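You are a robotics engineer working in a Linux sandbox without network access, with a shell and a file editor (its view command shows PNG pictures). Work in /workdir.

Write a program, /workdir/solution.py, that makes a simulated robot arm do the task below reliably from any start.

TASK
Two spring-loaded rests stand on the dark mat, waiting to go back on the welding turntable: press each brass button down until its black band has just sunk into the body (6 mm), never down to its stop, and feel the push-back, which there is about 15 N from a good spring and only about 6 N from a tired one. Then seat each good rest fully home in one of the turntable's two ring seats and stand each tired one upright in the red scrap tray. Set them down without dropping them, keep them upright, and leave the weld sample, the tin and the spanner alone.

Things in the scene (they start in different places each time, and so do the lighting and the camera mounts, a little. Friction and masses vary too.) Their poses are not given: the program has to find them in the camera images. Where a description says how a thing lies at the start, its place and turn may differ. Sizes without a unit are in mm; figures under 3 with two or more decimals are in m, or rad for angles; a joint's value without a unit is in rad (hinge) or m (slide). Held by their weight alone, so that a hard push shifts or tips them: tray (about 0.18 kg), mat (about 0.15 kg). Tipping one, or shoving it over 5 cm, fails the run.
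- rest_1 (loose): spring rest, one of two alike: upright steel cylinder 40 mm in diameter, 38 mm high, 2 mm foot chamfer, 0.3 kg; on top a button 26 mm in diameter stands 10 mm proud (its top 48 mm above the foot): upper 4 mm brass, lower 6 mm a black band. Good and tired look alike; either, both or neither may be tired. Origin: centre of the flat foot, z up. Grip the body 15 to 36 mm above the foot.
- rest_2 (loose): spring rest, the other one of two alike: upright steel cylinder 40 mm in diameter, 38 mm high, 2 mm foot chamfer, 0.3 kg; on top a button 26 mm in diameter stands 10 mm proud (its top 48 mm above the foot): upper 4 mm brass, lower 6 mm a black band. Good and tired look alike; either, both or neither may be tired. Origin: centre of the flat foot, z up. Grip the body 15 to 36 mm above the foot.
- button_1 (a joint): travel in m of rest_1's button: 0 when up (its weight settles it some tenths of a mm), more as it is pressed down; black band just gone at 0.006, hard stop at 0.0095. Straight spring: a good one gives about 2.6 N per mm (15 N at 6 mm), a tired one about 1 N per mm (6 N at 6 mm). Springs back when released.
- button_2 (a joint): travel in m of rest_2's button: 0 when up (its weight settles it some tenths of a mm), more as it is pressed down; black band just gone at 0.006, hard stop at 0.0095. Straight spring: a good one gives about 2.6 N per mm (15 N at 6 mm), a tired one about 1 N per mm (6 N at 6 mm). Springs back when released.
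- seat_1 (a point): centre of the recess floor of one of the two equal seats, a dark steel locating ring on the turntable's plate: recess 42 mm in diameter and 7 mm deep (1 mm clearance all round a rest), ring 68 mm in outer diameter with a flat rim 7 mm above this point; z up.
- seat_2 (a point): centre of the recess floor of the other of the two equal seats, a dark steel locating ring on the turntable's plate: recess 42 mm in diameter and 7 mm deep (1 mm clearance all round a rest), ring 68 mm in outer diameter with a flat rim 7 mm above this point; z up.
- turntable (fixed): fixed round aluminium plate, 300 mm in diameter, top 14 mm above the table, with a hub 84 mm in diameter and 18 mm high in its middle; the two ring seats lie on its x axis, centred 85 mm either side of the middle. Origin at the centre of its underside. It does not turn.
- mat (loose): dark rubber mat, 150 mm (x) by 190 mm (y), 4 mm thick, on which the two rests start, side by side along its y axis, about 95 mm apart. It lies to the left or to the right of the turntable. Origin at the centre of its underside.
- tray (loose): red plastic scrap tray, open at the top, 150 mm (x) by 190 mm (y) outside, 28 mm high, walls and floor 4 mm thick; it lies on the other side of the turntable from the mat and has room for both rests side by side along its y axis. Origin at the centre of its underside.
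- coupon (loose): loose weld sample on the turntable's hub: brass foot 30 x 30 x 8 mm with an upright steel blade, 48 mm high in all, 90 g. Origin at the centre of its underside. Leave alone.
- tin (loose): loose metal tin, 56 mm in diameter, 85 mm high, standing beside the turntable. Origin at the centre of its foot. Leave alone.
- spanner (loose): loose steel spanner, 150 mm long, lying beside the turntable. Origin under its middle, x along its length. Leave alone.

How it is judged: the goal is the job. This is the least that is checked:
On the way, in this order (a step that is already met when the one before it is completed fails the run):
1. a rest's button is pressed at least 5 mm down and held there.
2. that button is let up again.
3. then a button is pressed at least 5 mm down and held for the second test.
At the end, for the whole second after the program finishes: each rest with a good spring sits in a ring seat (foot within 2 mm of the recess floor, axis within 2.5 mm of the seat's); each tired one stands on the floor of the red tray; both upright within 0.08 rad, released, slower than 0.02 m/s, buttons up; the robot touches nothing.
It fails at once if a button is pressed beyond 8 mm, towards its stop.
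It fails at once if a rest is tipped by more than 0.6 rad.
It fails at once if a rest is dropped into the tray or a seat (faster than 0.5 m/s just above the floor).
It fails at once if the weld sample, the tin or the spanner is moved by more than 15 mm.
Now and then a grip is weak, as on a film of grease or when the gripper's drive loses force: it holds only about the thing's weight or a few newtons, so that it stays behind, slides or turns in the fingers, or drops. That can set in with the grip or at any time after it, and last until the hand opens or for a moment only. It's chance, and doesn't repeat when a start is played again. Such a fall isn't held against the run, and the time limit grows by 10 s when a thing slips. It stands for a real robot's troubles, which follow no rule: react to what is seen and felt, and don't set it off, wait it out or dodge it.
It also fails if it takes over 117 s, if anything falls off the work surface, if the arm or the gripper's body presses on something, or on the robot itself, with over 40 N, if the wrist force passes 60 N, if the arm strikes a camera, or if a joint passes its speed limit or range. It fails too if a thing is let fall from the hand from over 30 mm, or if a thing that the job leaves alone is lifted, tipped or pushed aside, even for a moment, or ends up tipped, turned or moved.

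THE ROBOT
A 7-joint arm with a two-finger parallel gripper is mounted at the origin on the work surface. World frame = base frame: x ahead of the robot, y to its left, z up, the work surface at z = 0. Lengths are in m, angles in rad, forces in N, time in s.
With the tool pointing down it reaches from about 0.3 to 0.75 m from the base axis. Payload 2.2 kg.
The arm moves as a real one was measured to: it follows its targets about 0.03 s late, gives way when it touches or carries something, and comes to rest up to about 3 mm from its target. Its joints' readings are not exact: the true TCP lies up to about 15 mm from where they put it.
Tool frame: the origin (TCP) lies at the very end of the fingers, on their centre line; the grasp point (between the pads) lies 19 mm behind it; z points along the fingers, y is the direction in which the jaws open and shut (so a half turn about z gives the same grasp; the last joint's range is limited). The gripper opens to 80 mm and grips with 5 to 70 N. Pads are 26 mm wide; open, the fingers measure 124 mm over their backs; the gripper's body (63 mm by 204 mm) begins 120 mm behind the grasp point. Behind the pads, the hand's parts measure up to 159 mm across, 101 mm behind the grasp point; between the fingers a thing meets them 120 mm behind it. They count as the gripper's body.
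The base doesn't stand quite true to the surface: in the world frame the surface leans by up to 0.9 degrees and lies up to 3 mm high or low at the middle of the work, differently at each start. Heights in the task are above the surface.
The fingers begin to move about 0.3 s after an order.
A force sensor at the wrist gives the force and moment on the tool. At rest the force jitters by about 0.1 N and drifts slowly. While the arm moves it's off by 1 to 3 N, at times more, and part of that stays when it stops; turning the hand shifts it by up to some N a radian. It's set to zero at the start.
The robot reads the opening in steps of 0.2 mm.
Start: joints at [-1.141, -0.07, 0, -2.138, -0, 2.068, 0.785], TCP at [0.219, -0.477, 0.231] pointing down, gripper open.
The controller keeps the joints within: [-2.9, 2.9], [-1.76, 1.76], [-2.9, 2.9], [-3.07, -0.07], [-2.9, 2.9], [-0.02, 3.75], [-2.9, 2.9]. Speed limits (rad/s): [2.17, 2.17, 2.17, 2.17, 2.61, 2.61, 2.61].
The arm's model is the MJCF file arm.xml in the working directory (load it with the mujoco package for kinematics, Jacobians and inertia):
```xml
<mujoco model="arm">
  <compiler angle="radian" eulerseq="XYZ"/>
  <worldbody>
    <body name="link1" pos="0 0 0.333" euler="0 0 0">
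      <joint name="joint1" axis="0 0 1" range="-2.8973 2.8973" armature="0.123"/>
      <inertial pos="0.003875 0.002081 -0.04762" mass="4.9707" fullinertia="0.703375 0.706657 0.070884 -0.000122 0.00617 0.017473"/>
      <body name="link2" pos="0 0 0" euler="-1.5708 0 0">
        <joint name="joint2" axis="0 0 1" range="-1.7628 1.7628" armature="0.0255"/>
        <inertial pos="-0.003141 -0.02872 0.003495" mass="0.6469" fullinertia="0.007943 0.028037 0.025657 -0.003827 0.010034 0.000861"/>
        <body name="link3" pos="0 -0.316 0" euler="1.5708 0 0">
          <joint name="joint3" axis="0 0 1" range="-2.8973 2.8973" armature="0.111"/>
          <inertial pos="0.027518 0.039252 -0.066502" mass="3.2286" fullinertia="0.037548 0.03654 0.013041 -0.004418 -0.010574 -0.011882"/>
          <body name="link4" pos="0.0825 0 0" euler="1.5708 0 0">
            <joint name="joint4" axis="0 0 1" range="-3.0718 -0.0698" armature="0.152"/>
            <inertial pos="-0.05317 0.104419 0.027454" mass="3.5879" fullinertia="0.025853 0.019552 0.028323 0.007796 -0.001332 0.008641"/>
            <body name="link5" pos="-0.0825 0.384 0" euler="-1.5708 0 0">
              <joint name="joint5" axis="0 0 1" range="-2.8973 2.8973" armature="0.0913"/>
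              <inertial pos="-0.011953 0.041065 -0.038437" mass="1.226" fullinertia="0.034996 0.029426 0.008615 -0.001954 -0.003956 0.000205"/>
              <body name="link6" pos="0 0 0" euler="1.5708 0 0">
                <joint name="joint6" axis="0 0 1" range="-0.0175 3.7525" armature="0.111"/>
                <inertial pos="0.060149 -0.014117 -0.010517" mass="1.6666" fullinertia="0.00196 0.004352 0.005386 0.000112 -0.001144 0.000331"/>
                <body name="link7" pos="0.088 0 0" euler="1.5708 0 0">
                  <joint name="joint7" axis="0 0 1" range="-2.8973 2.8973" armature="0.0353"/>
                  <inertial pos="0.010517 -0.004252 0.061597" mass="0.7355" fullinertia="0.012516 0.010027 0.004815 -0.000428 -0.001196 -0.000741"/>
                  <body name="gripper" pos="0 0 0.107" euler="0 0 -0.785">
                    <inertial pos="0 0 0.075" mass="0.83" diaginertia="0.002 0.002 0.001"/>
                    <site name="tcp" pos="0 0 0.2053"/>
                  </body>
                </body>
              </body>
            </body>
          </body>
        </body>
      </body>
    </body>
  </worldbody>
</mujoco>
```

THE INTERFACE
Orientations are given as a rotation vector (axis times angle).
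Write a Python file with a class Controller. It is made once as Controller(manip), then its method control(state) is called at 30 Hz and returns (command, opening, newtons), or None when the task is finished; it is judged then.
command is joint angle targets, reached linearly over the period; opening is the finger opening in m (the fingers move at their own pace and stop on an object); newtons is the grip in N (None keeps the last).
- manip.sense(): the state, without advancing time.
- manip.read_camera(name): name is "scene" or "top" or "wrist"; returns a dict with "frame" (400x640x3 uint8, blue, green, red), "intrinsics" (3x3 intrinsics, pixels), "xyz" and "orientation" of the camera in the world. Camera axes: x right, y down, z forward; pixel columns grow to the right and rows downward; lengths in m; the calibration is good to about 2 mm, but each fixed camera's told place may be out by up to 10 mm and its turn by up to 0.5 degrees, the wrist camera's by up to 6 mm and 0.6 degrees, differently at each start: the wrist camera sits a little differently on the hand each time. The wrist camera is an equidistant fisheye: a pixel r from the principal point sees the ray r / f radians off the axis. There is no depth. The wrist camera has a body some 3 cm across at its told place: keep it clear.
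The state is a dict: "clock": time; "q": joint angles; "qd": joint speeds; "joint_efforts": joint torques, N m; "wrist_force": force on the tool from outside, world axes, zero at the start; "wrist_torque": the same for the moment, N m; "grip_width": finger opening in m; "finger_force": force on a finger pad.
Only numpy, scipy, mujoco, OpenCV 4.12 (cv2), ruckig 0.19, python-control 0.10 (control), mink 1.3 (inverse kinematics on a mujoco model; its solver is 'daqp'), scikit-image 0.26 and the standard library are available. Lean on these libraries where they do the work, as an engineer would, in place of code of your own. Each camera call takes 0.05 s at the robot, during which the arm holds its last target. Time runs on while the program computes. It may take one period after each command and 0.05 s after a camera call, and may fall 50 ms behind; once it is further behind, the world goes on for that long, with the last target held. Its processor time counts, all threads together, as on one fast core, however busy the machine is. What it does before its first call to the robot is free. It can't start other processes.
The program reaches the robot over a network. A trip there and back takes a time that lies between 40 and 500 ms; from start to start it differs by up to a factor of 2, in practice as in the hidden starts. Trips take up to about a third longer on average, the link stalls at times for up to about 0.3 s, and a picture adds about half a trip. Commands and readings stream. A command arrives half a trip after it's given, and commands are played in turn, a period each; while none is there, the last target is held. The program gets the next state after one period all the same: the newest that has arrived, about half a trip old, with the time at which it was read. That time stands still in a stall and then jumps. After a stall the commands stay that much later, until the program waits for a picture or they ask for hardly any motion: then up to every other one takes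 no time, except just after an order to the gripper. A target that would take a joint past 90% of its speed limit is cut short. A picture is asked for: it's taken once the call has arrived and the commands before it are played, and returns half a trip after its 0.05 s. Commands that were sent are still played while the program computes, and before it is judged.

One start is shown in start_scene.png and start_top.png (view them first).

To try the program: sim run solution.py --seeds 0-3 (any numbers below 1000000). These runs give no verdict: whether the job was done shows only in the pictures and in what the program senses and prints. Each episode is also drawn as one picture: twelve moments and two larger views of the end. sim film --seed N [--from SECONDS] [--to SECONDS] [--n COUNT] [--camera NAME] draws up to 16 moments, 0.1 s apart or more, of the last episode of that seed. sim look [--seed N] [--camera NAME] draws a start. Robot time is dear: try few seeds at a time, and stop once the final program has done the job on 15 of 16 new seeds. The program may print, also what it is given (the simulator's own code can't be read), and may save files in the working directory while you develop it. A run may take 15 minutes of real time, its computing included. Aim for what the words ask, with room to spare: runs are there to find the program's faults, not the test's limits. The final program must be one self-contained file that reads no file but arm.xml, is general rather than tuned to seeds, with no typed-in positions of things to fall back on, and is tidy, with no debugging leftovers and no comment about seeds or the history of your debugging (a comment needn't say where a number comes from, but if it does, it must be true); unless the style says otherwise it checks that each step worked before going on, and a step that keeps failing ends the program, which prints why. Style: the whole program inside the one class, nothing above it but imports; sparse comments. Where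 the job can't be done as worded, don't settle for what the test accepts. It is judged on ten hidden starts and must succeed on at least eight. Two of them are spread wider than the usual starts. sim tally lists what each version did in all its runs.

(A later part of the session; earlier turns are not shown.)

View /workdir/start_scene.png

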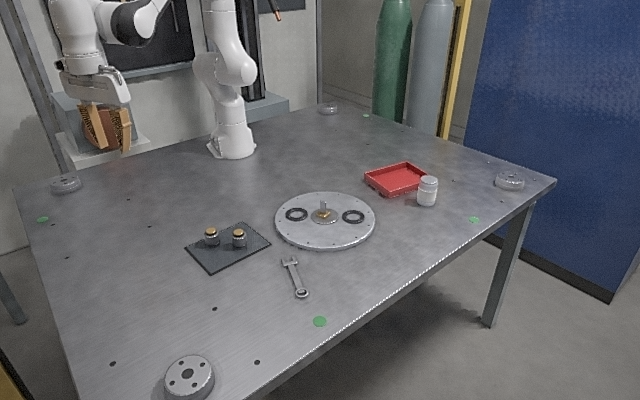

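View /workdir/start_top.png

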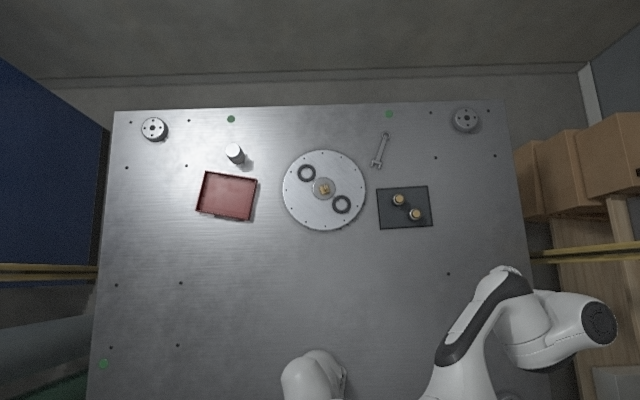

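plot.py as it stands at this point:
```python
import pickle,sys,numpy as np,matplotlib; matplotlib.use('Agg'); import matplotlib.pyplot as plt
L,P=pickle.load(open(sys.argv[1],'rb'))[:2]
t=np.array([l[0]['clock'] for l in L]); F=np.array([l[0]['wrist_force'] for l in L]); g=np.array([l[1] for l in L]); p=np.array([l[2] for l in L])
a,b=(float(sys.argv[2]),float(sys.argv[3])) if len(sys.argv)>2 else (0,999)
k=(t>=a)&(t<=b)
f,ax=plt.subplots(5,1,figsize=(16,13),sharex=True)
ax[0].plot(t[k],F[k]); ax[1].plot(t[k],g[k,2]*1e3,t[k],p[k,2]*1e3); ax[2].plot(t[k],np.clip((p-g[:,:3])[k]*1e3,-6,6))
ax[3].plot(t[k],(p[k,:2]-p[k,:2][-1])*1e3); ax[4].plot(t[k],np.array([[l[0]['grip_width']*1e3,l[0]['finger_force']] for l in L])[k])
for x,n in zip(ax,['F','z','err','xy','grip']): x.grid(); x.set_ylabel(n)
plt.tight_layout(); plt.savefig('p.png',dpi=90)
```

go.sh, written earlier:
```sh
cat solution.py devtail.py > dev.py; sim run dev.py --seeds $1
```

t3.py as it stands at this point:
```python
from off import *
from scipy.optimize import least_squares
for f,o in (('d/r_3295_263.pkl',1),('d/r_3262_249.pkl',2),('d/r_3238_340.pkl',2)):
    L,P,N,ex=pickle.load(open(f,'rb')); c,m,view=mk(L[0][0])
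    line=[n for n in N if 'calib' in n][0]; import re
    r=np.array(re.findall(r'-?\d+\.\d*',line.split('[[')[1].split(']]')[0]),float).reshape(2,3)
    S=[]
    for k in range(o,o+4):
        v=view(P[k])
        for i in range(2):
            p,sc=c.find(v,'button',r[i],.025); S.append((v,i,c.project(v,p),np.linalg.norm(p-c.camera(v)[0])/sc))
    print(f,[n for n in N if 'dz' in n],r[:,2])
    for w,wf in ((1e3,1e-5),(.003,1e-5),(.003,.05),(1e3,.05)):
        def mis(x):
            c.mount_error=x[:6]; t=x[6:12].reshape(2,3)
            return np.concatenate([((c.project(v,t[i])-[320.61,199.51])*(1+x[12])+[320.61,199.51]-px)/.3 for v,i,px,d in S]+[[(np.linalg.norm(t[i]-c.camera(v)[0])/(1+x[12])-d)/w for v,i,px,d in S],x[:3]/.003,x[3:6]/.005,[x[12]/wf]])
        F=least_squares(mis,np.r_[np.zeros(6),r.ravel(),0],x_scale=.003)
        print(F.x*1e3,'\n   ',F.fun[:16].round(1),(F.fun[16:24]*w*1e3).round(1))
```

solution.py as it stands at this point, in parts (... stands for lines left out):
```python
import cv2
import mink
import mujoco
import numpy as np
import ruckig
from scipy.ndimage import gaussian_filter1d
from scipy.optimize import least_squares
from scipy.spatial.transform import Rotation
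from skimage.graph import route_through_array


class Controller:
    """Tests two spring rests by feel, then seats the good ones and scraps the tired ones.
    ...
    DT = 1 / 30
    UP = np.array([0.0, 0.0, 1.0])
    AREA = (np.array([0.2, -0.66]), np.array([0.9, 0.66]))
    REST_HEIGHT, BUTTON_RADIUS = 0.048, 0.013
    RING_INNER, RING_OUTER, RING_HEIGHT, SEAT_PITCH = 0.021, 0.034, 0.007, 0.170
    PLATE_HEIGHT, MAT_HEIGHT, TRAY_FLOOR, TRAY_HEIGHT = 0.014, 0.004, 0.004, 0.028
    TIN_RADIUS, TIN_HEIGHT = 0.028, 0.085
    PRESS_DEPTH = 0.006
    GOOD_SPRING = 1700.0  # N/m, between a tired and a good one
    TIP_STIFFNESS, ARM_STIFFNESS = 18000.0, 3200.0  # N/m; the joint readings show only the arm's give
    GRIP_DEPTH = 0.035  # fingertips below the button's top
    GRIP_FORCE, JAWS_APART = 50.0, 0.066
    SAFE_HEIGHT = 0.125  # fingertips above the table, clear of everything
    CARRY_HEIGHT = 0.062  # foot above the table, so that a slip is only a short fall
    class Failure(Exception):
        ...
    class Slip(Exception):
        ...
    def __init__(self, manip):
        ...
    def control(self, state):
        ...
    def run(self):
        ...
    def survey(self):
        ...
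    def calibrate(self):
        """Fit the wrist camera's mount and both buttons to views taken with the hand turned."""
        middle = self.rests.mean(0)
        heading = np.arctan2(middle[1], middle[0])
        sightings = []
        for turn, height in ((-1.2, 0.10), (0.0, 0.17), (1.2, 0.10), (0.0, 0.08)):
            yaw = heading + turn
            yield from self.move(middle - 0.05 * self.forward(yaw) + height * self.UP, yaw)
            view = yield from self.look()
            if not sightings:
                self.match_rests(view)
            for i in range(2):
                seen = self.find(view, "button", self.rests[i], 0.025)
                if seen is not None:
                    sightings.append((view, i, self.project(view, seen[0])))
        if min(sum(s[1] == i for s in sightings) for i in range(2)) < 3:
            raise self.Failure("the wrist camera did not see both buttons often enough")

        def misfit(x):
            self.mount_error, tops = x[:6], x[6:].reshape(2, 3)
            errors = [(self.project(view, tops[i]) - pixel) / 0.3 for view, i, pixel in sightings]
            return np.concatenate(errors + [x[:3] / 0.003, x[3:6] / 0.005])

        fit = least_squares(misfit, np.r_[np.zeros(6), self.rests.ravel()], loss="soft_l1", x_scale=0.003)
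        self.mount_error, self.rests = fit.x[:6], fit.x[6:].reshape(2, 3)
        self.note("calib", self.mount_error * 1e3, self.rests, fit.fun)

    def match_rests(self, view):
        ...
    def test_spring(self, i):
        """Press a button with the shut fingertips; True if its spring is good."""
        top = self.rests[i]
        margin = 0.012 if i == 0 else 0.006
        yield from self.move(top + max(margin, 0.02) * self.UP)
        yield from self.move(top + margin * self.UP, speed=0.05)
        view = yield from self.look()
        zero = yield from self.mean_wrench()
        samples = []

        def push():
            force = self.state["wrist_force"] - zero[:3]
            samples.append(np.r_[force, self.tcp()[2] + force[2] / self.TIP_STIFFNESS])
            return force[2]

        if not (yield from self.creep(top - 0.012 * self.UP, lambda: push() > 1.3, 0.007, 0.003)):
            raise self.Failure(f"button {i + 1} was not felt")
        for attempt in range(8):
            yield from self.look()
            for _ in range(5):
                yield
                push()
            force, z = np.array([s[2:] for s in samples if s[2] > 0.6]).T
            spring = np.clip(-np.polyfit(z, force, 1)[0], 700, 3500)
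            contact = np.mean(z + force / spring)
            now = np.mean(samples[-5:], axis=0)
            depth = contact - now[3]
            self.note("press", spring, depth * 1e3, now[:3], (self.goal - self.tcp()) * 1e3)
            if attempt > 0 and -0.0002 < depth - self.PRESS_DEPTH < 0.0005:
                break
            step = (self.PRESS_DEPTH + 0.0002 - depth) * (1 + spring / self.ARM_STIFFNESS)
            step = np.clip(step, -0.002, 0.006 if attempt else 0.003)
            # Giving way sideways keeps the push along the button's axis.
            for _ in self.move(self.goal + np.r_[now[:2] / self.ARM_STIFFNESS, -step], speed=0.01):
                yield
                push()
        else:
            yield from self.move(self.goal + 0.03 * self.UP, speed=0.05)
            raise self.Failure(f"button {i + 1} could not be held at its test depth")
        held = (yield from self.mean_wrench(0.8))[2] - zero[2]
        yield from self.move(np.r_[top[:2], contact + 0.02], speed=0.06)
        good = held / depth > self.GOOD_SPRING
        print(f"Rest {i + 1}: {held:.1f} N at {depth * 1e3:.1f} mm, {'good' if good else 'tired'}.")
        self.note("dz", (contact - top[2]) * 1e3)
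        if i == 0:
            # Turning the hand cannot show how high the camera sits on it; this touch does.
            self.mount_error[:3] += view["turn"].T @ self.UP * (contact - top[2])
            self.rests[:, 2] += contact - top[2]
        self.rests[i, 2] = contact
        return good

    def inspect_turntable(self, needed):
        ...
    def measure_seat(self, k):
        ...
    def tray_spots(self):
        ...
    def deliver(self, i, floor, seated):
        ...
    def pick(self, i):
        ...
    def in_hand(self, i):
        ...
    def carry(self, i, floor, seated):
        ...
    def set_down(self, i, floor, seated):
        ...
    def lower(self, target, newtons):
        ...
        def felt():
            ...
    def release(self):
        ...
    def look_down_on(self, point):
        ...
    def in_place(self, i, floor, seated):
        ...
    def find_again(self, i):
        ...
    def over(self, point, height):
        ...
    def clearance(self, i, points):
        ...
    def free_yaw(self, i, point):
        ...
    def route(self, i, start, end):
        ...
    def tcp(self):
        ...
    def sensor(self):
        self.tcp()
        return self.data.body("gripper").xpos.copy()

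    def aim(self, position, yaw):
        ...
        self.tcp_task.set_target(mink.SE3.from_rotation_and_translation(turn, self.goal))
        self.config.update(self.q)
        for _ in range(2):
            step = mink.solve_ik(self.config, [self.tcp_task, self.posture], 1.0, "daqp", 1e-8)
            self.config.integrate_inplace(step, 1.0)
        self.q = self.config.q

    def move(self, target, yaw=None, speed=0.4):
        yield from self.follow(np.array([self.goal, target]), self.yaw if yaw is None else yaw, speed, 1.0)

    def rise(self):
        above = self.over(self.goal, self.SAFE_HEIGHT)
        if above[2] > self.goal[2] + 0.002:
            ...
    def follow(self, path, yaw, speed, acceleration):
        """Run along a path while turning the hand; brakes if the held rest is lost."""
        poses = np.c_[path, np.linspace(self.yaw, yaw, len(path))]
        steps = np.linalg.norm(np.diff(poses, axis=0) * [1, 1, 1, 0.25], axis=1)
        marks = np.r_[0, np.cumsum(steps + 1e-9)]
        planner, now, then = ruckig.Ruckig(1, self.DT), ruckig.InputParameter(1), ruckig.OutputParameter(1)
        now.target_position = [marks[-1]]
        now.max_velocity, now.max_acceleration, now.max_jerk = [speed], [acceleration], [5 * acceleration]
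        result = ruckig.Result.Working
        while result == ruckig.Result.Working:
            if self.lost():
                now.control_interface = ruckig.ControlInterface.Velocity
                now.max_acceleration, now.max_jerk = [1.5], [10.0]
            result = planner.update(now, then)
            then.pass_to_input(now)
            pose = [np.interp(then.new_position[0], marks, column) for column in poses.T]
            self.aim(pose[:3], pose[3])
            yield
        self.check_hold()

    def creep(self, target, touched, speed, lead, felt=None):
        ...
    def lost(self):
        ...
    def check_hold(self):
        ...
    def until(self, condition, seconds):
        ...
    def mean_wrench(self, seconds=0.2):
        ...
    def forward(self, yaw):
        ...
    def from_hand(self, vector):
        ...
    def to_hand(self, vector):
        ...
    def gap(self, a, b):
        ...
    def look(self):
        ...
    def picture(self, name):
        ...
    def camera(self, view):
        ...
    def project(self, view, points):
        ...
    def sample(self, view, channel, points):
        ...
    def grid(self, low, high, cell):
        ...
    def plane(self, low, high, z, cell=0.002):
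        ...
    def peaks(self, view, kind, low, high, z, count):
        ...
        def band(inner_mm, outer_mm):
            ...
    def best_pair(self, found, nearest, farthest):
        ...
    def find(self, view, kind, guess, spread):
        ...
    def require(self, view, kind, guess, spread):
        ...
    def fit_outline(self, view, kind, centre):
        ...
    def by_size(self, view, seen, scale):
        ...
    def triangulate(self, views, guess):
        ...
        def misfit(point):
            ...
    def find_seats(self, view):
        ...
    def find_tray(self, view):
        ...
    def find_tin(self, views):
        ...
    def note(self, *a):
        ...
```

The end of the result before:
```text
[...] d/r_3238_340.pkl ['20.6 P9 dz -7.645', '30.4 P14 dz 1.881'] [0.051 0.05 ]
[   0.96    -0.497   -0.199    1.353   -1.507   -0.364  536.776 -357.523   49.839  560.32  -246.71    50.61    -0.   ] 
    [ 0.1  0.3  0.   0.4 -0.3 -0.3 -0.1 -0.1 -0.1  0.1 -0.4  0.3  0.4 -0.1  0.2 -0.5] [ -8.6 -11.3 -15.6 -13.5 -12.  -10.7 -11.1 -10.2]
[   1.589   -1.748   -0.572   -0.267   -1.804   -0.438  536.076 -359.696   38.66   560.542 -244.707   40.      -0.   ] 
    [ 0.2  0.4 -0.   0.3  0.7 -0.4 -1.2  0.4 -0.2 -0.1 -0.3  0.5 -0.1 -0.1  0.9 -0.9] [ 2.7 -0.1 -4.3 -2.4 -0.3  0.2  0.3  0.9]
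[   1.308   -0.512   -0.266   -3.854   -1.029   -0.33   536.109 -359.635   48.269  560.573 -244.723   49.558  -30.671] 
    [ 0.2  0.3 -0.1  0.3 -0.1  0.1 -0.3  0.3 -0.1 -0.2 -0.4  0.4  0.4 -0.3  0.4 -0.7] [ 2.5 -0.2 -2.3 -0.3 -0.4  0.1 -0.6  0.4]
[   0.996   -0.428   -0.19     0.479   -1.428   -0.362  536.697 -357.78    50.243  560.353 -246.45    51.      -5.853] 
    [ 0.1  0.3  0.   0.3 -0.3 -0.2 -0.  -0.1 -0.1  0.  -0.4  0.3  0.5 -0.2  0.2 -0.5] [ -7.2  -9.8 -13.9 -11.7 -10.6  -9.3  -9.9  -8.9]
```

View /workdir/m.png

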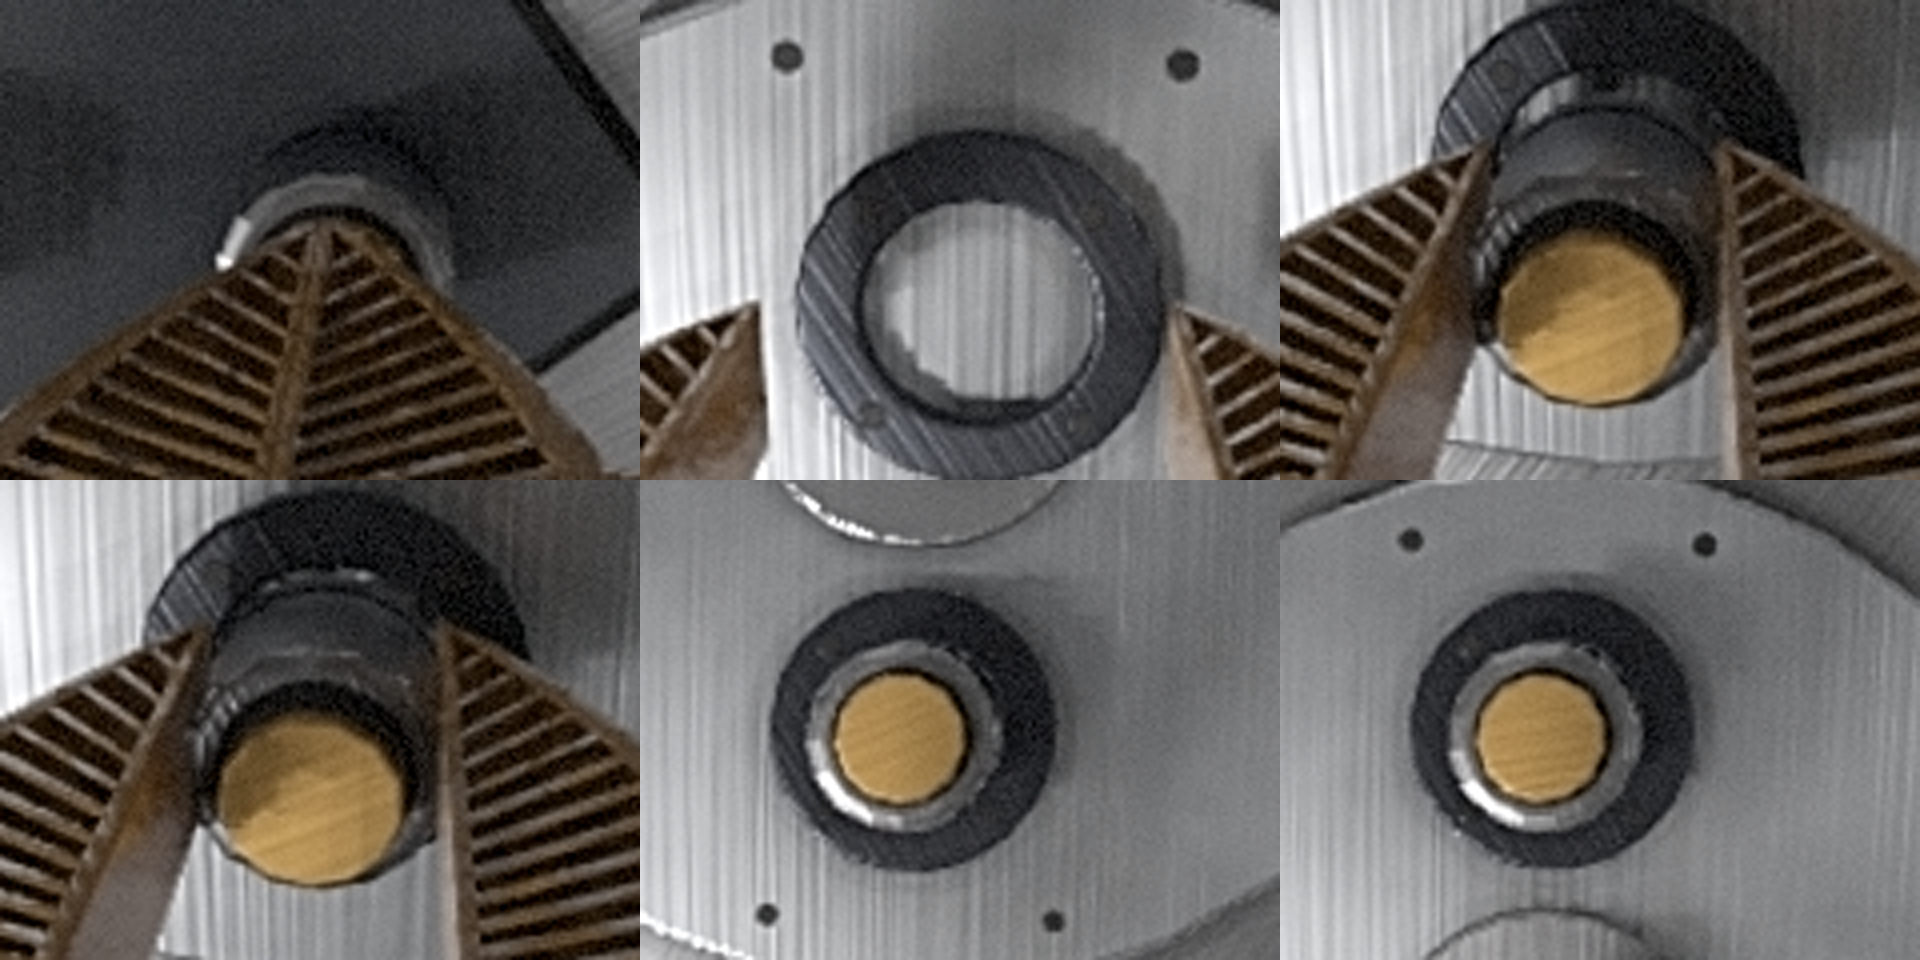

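```bash
cd /workdir; python - <<'E'
s=open('t3.py').read()
s=s.replace("((1e3,1e-5),(.003,1e-5),(.003,.05),(1e3,.05))","((.007,1e-5),(.01,1e-5),(.003,1),(1e3,1))")
s=s.replace("((c.project(v,t[i])-[320.61,199.51])*(1+x[12])+[320.61,199.51]-px)","(dist(c.project(v,t[i]),x[12])-px)").replace("/(1+x[12])-d","-d")
s="import numpy as np\ndef dist(u,k):\n    u=u-[320.61,199.51]; return u*(1+k*(u@u)/310**2)+[320.61,199.51]\n"+s
open('t3.py','w').write(s)
E
python t3.py
```

```text
d/r_3295_263.pkl ['19.8 P9 dz -3.997', '29.4 P14 dz -1.236'] [0.052 0.053]
[   5.886   -4.209   -1.256    0.143   -2.288   -0.631  477.566 -492.751   42.697  536.873 -428.497   41.195    0.   ] 
    [ 0.1  0.2  0.3 -0.1 -0.1  0.1 -1.1  0.3  0.1  0.1 -0.1  0.1  0.1 -0.2  0.7 -0.6] [ 0.4 -2.2 -1.7 -5.1  0.7 -2.4  1.4 -1.4]
[   5.81    -4.111   -1.229    0.175   -2.268   -0.626  477.653 -492.567   43.581  536.75  -428.541   42.475    0.   ] 
    [ 0.2  0.2  0.2 -0.1 -0.1  0.  -1.1  0.3  0.1  0.  -0.1  0.1  0.1 -0.2  0.6 -0.5] [-0.5 -3.5 -2.6 -6.4 -0.2 -3.7  0.5 -2.7]
[   5.978   -4.337   -1.3      0.222   -2.486   -0.68   477.607 -492.775   42.423  537.026 -428.419   39.453   14.696] 
    [-0.2  0.1  0.6 -0.  -0.1  0.2 -1.2  0.3  0.1  0.3 -0.  -0.2 -0.1 -0.   0.8 -0.7] [ 0.6 -0.4 -1.4 -3.3  1.  -0.6  1.7  0.4]
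[   5.196   -3.207   -0.978    0.492   -2.455   -0.674  478.683 -490.599   53.54   535.72  -428.814   53.023    5.982] 
    [ 0.2  0.   0.1  0.  -0.9 -0.1 -0.2  0.3  0.1 -0.  -0.1  0.2  0.6 -0.   0.  -0.4] [-10.6 -14.3 -12.7 -17.1 -10.6 -14.2  -9.6 -13.4]
d/r_3262_249.pkl ['19.9 P10 dz -6.311', '29.1 P15 dz -0.338'] [0.049 0.051]
[   0.883   -6.134   -1.806   -2.367   -7.552   -1.652  552.974 -393.303   37.772  600.801 -300.996   39.244    0.   ] 
    [ 0.3  0.4 -0.1 -0.3 -0.3  0.4 -1.1  0.8 -0.  -0.1 -0.1  0.2  0.5 -0.7  0.5 -0.6] [ 1.5 -1.6 -5.  -0.2 -1.9 -1.8 -1.6 -1.7]
[   0.84    -5.967   -1.759   -2.153   -7.596   -1.664  553.137 -393.074   38.99   600.768 -301.137   40.424    0.   ] 
    [ 0.3  0.4 -0.1 -0.3 -0.4  0.3 -1.   0.8 -0.  -0.1 -0.1  0.2  0.6 -0.7  0.5 -0.5] [ 0.3 -2.8 -6.3 -1.4 -3.3 -3.  -2.8 -2.9]
[   0.908   -6.429   -1.891   -2.592   -7.542   -1.648  552.916 -393.421   36.52   600.872 -300.928   38.069   24.927] 
    [ 0.4  0.  -0.2 -0.1 -0.3  0.4 -1.1  0.9  0.  -0.2  0.   0.2  0.3 -0.6  0.7 -0.5] [ 2.7 -0.3 -3.7  1.  -0.6 -0.7 -0.3 -0.5]
[   0.532   -4.939   -1.466   -0.693   -7.887   -1.739  554.278 -391.495   46.998  600.576 -302.125   48.28    16.771] 
    [ 0.3  0.1 -0.2 -0.2 -1.1  0.2 -0.2  0.5  0.  -0.  -0.1  0.   0.9 -0.4  0.1 -0.3] [ -7.8 -11.  -14.5  -9.5 -11.8 -11.  -11.1 -11. ]
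d/r_3238_340.pkl ['20.6 P9 dz -7.645', '30.4 P14 dz 1.881'] [0.051 0.05 ]
[   1.535   -1.565   -0.519    0.011   -1.848   -0.457  536.168 -359.417   40.101  560.512 -244.954   41.318    0.   ] 
    [ 0.2  0.4  0.   0.3  0.6 -0.4 -1.1  0.3 -0.2 -0.1 -0.4  0.4 -0.  -0.1  0.8 -0.8] [ 1.2 -1.5 -5.7 -3.8 -1.8 -1.2 -1.2 -0.4]
[   1.457   -1.412   -0.473    0.201   -1.811   -0.448  536.254 -359.148   41.484  560.485 -245.2     42.625    0.   ] 
    [ 0.2  0.4  0.   0.3  0.4 -0.4 -0.9  0.3 -0.2 -0.  -0.4  0.4  0.  -0.1  0.7 -0.8] [-0.2 -2.9 -7.1 -5.1 -3.2 -2.5 -2.6 -1.8]
[   1.474   -1.998   -0.614   -0.163   -1.683   -0.41   536.219 -359.507   38.435  560.613 -244.96    40.046   41.998] 
    [ 0.  -0.1 -0.1  0.5  0.4 -0.3 -0.9  0.4 -0.1 -0.1 -0.3  0.1 -0.3  0.1  1.2 -0.7] [ 2.8 -0.2 -4.1 -2.5 -0.1  0.   0.5  0.8]
[   0.915   -0.688   -0.238    1.345   -1.393   -0.336  536.796 -357.57    48.932  560.37  -246.774   50.223   22.353] 
    [ 0.1  0.  -0.1  0.5 -0.3 -0.2  0.  -0.1 -0.1  0.  -0.3  0.2  0.3 -0.   0.4 -0.4] [ -7.7 -10.9 -14.7 -13.1 -11.1 -10.3 -10.2  -9.8]
```

```bash
cd /workdir; cat > ed.py <<'E'
s=open('/workdir/solution.py').read()
def between(a,b,new):
    global s
    i=s.index(a); j=s.index(b,i); s=s[:i]+new+s[j:]
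def rep(a,b):
    global s
    assert a in s,a
    s=s.replace(a,b)
def save(): open('/workdir/solution.py','w').write(s)
E
python - <<'E'
from ed import *
rep("sightings.append((view, i, self.project(view, seen[0])))","""distance = np.linalg.norm(self.by_size(view, *seen) - view["xyz"])
                    sightings.append((view, i, self.project(view, seen[0]), distance))""")
rep("""            errors = [(self.project(view, tops[i]) - pixel) / 0.3 for view, i, pixel in sightings]
            return np.concatenate(errors + [x[:3] / 0.003, x[3:6] / 0.005])
""","""            errors = [x[:3] / 0.003, x[3:6] / 0.005]
            for view, i, pixel, distance in sightings:
                errors.append((self.project(view, tops[i]) - pixel) / 0.3)
                errors.append([(np.linalg.norm(tops[i] - self.camera(view)[0]) - distance) / 0.012])
            return np.concatenate(errors)
""")
rep('self.mount_error * 1e3, self.rests, fit.fun','self.mount_error * 1e3, self.rests.ravel(), abs(fit.fun).max()')
rep("margin = 0.012 if i == 0 else 0.006","margin = 0.014 if i == 0 else 0.006")
rep("self.creep(top - 0.012 * self.UP","self.creep(top - 0.016 * self.UP")
rep("        for attempt in range(8):\n","        steps = []\n        for _ in range(8):\n")
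between("            if attempt > 0 and -0.0002","            # Giving way",'''            if steps and -0.0002 < depth - self.PRESS_DEPTH < 0.0005:
                break
            # The arm gives as well: the first step shows how much further than the button it must be sent.
            steps.append((self.goal[2], now[3]))
            sent, sunk = np.subtract(steps[0], steps[-1])
            gear = np.clip(sent / sunk, 1.0, 1 + spring / 1400) if sunk > 0.0005 else 1.2
            step = np.clip((self.PRESS_DEPTH + 0.0001 - depth) * gear, -0.002, 0.007 if sent else 0.0045)
''')
rep('self.data.body("gripper")','self.data.body("link7")')
rep("speed=0.4):","speed=0.5):"); rep("speed, 1.0)","speed, 1.3)"); rep("[1, 1, 1, 0.25]","[1, 1, 1, 0.3]")
save()
E
sh go.sh 4-7
```

```text
seed 4: ran (81.23 s, 0.44 s of it while the program computed)
  peaks (forces smoothed over 0.04 s; joint_speed as a share of its limit): {'wrist_N': 15.26, 'joint_speed': 0.71}
  printed:
    9.1 P5 calib [ 2.228 -0.896 -0.363 -1.001 -4.271 -0.832] [ 0.514 -0.389  0.042  0.521 -0.46   0.042] 0.854
    13.2 P7 press 2121.175 1.326 [-0.418  0.567  2.812] [ 0.025 -1.474 -1.428]
    14.6 P8 press 2308.161 3.173 [-1.414  1.291  7.358] [-0.134 -1.249 -3.754]
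    16.3 P9 press 2344.710 5.937 [-2.559  1.747 14.08 ] [-0.485 -0.873 -7.454]
    Rest 1: 14.1 N at 5.9 mm, good.
    17.8 P9 dz 9.577
    22.0 P11 press 2137.344 1.443 [-0.56   0.561  3.095] [-0.04  -1.437 -1.382]
    23.3 P12 press 2223.093 3.230 [-1.216  1.125  7.266] [-0.252 -1.232 -3.785]
    24.9 P13 press 2293.248 5.933 [-2.244  1.872 13.714] [-0.557 -0.928 -7.568]
    Rest 2: 13.7 N at 5.9 mm, good.
    26.5 P13 dz -0.002
    34.6 P17 seat [ 0.609 -0.158  0.019] [-0.62   0.813 -1.633] 1.000 [-1.144  0.534  7.058  0.049  0.555 -0.028]
    42.6 P21 seat [ 0.519 -0.014  0.02 ] [-0.91   0.756 -2.022] 1.005 [-1.848 -0.116  8.588 -0.103  0.778 -0.02 ]
    42.6 P21 pitch 170.173 tin [0.749 0.269 0.085] shift [ 0.003 -0.009 -0.001]
    48.9 P23 grip 0.037 49.984
    50.0 P24 inhand [-0.116 -0.316  0.   ] slid [ 0.    -0.34   0.259] size [ 0.555 -0.452  1.496] [-0.24  -0.642 34.999]
    50.0 P24 route clear True
    53.6 P25 inhand [ 0.043 -0.171  0.   ] slid [ 0.    -0.161 -0.096] size [ 0.853 -0.343  1.826] [-0.24  -0.642 34.999]
    57.7 P27 down [ 0.499 -0.02  -0.43 ] [-3.52  -0.161 18.086 -0.163  1.226 -0.018]
    61.5 P28 check [ 2.593 -1.112 47.57 ] 1.000 (array([ 1.457, -0.918,  7.   ]), np.float64(0.9969867595506892))
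    Rest 1 stands in its seat.
    67.1 P30 grip 0.037 49.992
    68.2 P31 inhand [-0.169 -0.044  0.   ] slid [-0.    -0.079  0.377] size [-0.907  0.109 -1.639] [-0.15  -0.695 35.261]
    68.2 P31 route clear True
    71.5 P32 inhand [ 1.349 -1.322  0.   ] slid [ 0.    -1.045 -3.027] size [ 1.786 -1.412  0.981] [-0.15  -0.695 35.261]
    75.9 P34 down [-0.229  0.119 -3.377] [-3.611  0.905 14.784  0.138  1.192 -0.02 ]
    79.7 P35 check [ 2.719 -0.832 44.623] 1.015 (array([ 0.997, -0.951,  7.   ]), np.float64(0.9938252621660353))
    Rest 2 stands in its seat.
    Done.
    file d/r_3270_377.pkl
seed 5: ran (73.21 s, 0.45 s of it while the program computed)
  peaks (forces smoothed over 0.04 s; joint_speed as a share of its limit): {'wrist_N': 14.74, 'joint_speed': 0.99}
  printed:
    9.7 P5 calib [-0.244  2.159  0.366 -3.171 -3.954 -0.777] [0.37  0.354 0.047 0.433 0.414 0.046] 0.791
    14.0 P7 press 2123.315 1.384 [-0.835 -0.679  2.937] [ 1.339 -0.171 -1.563]
    15.2 P8 press 2372.895 3.330 [-1.797 -1.418  7.939] [ 1.038 -0.436 -3.721]
    16.6 P9 press 2422.326 5.925 [-2.668 -1.994 14.466] [ 0.471 -0.868 -6.759]
    Rest 1: 14.4 N at 5.9 mm, good.
    18.2 P9 dz 5.054
    22.0 P11 press 895.606 2.494 [-0.518 -0.225  2.226] [ 1.578  0.02  -1.089]
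    23.1 P12 press 914.815 5.248 [-1.176 -0.621  4.783] [ 1.354 -0.148 -2.461]
    24.1 P13 press 907.937 6.074 [-1.181 -0.56   5.485] [ 1.053 -0.259 -2.904]
    Rest 2: 5.5 N at 6.1 mm, tired.
    25.6 P13 dz 1.727
    33.3 P17 seat [ 0.529 -0.016  0.016] [-0.377  0.532  1.607] 0.998 [-2.155  0.027  7.733  0.101  0.66   0.016]
    33.3 P17 pitch 168.440 tin [0.763 0.29  0.085] shift [-0.001 -0.006 -0.005]
    39.6 P19 grip 0.037 49.997
    40.6 P20 inhand [0. 0. 0.] slid [ 0.  0. -0.] size [-0.693  0.133 -1.566] [-0.324 -0.223 35.194]
    40.6 P20 route clear True
    44.5 P21 inhand [-0.  0.  0.] slid [-0.  0.  0.] size [-0.687  0.129 -1.571] [-0.324 -0.223 35.194]
    48.1 P23 down [ 0.593 -0.229 -0.302] [-2.931  0.136 15.621  0.047  0.926  0.012]
    51.7 P24 check [ 1.716 -1.054 47.698] 1.010 (array([ 0.765, -0.823,  7.   ]), np.float64(0.9850626148345679))
    Rest 1 stands in its seat.
    57.2 P26 grip 0.037 49.999
    58.2 P27 inhand [ 0. -0.  0.] slid [ 0. -0.  0.] size [ 0. -0. -0.] [-0.82  -0.176 34.779]
    58.2 P27 route clear True
    63.5 P28 inhand [-0.  0.  0.] slid [-0.  0.  0.] size [-0.  0. -0.] [-0.82  -0.176 34.779]
    68.1 P30 down [ 0.252 -0.209 -5.958] [-1.754  0.981 10.035  0.435  0.592  0.009]
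    71.8 P31 check [ 0.453 -1.418  0.   ] [ 0.252 -0.209 42.042]
    Rest 2 stands in the tray.
    Done.
    file d/r_3268_322.pkl
seed 6: ran (73.89 s, 0.41 s of it while the program computed)
  peaks (forces smoothed over 0.04 s; joint_speed as a share of its limit): {'wrist_N': 9.24, 'joint_speed': 0.68}
  printed:
    10.2 P5 calib [-0.352 -1.754 -0.387  1.079 -2.162 -0.361] [0.486 0.454 0.053 0.526 0.34  0.051] 1.180
    16.6 P7 press 929.888 2.443 [-0.355 -0.292  2.271] [ 1.063 -0.259 -1.232]
    18.0 P8 press 935.112 5.305 [-0.992 -0.573  4.953] [ 0.961 -0.325 -2.616]
    19.1 P9 press 935.064 5.933 [-0.768 -0.444  5.582] [ 0.701 -0.443 -3.173]
    Rest 1: 5.6 N at 5.9 mm, tired.
    20.6 P9 dz -1.103
    25.0 P11 press 945.643 2.679 [-0.527 -0.429  2.53 ] [ 1.523  0.059 -1.17 ]
    26.4 P12 press 960.335 5.293 [-1.132 -0.586  5.058] [ 1.331 -0.089 -2.512]
    27.4 P13 press 951.816 6.129 [-1.193 -0.499  5.879] [ 1.052 -0.265 -2.927]
    Rest 2: 5.9 N at 6.1 mm, tired.
    29.0 P13 dz 1.381
    31.8 P14 pitch 169.541 tin [0.751 0.205 0.085] shift [-0.001 -0.003 -0.002]
    37.6 P16 grip 0.037 50.000
    38.6 P17 inhand [-0.223 -0.002  0.   ] slid [-0.    -0.041  0.455] size [-0.02  -0.038  0.415] [-0.548 -0.637 35.088]
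    38.6 P17 route clear True
    44.1 P18 inhand [ 0.064 -0.076  0.   ] slid [-0.    -0.066 -0.133] size [ 0.251 -0.108  0.385] [-0.548 -0.637 35.088]
    48.3 P20 down [0.121 0.002 1.204] [-1.684  1.223  9.843  0.341  0.542 -0.01 ]
    52.1 P21 check [ 1.859 -0.036  0.   ] [ 0.121  0.002 49.204]
    Rest 1 stands in the tray.
    58.3 P23 grip 0.037 50.000
    59.4 P24 inhand [-0.133  0.008  0.   ] slid [-0.    -0.015  0.272] size [-0.055 -0.006  0.16 ] [-0.299 -0.651 35.142]
    59.4 P24 route clear True
    64.3 P25 inhand [ 0.23  -0.106  0.   ] slid [-0.    -0.067 -0.478] size [ 1.886 -0.388  3.443] [-0.299 -0.651 35.142]
    68.5 P27 down [ 0.337 -0.224  2.008] [-1.965  1.735 12.058  0.355  0.762 -0.037]
    72.4 P28 check [ 1.588 -0.089  0.   ] [ 0.337 -0.224 50.008]
    Rest 2 stands in the tray.
    Done.
    file d/r_3648_449.pkl
seed 7: ran (74.1 s, 0.39 s of it while the program computed)
  peaks (forces smoothed over 0.04 s; joint_speed as a share of its limit): {'wrist_N': 14.06, 'joint_speed': 0.69}
  printed:
    8.7 P5 calib [ 3.138 -1.306 -0.361  3.967 -3.742 -0.735] [ 0.451 -0.431  0.04   0.396 -0.371  0.041] 1.046
    13.9 P7 press 2225.972 1.328 [-0.471  0.547  2.952] [-0.16  -1.48  -1.393]
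    15.2 P8 press 2224.816 3.284 [-1.206  1.349  7.341] [-0.319 -1.272 -3.691]
    16.7 P9 press 2308.846 5.868 [-2.044  2.45  13.779] [-0.698 -0.869 -7.187]
    Rest 1: 13.8 N at 5.9 mm, good.
    18.2 P9 dz 3.043
    22.7 P11 press 844.067 2.593 [-0.421  0.463  2.181] [ 0.38  -0.66  -1.196]
    23.9 P12 press 902.749 5.342 [-0.808  1.018  4.82 ] [ 0.254 -0.473 -2.389]
    24.9 P13 press 907.725 6.013 [-0.552  0.895  5.464] [ 0.056 -0.249 -2.756]
    Rest 2: 5.5 N at 6.0 mm, tired.
    26.4 P13 dz -0.276
    34.1 P17 seat [0.647 0.037 0.019] [-0.383  0.676  0.261] 1.001 [-1.853 -0.182  6.698  0.021  0.484  0.016]
    34.1 P17 pitch 171.207 tin [0.76  0.222 0.085] shift [-0.001 -0.009 -0.002]
    40.5 P19 grip 0.037 49.997
    41.5 P20 inhand [-0.068  0.011  0.   ] slid [-0.    -0.004  0.144] size [-0.132  0.026 -0.135] [-0.682 -0.319 34.973]
    41.5 P20 route clear True
    45.6 P21 inhand [0.15  0.013 0.   ] slid [ 0.     0.046 -0.316] size [ 0.375 -0.038  0.476] [-0.682 -0.319 34.973]
    49.5 P23 down [ 0.673  0.154 -0.208] [-2.324  0.097 14.654 -0.12   0.687 -0.01 ]
    53.2 P24 check [ 2.355 -0.997 47.792] 1.010 (array([ 1.524, -0.646,  7.   ]), np.float64(0.9877407074876566))
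    Rest 1 stands in its seat.
    58.6 P26 grip 0.037 49.995
    59.6 P27 inhand [-0.  0.  0.] slid [0. 0. 0.] size [0. 0. 0.] [-0.432 -0.381 34.956]
    59.6 P27 route clear True
    65.1 P28 inhand [0. 0. 0.] slid [ 0.  0. -0.] size [ 0. -0.  0.] [-0.432 -0.381 34.956]
    68.9 P30 down [-0.062 -0.013  4.076] [-1.566 -1.451  9.646 -0.408  0.383 -0.013]
    72.6 P31 check [0.956 0.626 0.   ] [-0.062 -0.013 52.076]
    Rest 2 stands in the tray.
    Done.
    file d/r_3018_533.pkl
seed 4 drawn, picture: /workdir/pics/film_12_4.png
seed 5 drawn, picture: /workdir/pics/film_12_5.png
seed 6 drawn, picture: /workdir/pics/film_12_6.png
seed 7 drawn, picture: /workdir/pics/film_12_7.png
4 run
```

```bash
cd /workdir; python plot.py d/r_3270_377.pkl 62 80; python - <<'E'
import pickle,cv2,numpy as np
L,P,N,ex=pickle.load(open('/workdir/d/r_3270_377.pkl','rb'))
print(*[n for n in N if ' P32 ' in n or ' P30 ' in n],sep='\n')
z=lambda i,x,y:cv2.resize(P[i]['frame'][y:y+120,x:x+160],None,fx=4,fy=4,interpolation=cv2.INTER_CUBIC)
cv2.imwrite('/workdir/m.png',np.vstack([np.hstack([z(30,220,190),z(31,220,190),z(32,220,190)]),np.hstack([z(33,220,190),z(34,220,190),z(35,240,70)])]))
E
```

View /workdir/m.png

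View /workdir/p.png

```text
67.1 P30 grip 0.037 49.992
67.1 P30 fit button [-0.542  0.347  0.01 ] 1.000 1.000
67.1 P30 fit button [-0.011 -0.053  0.01 ] 1.000 1.000
71.5 P32 fit button [-0.419  0.121  0.016] 1.000 1.000
71.5 P32 fit button [0.025 0.031 0.016] 1.000 0.986
71.5 P32 inhand [ 1.349 -1.322  0.   ] slid [ 0.    -1.045 -3.027] size [ 1.786 -1.412  0.981] [-0.15  -0.695 35.261]
```

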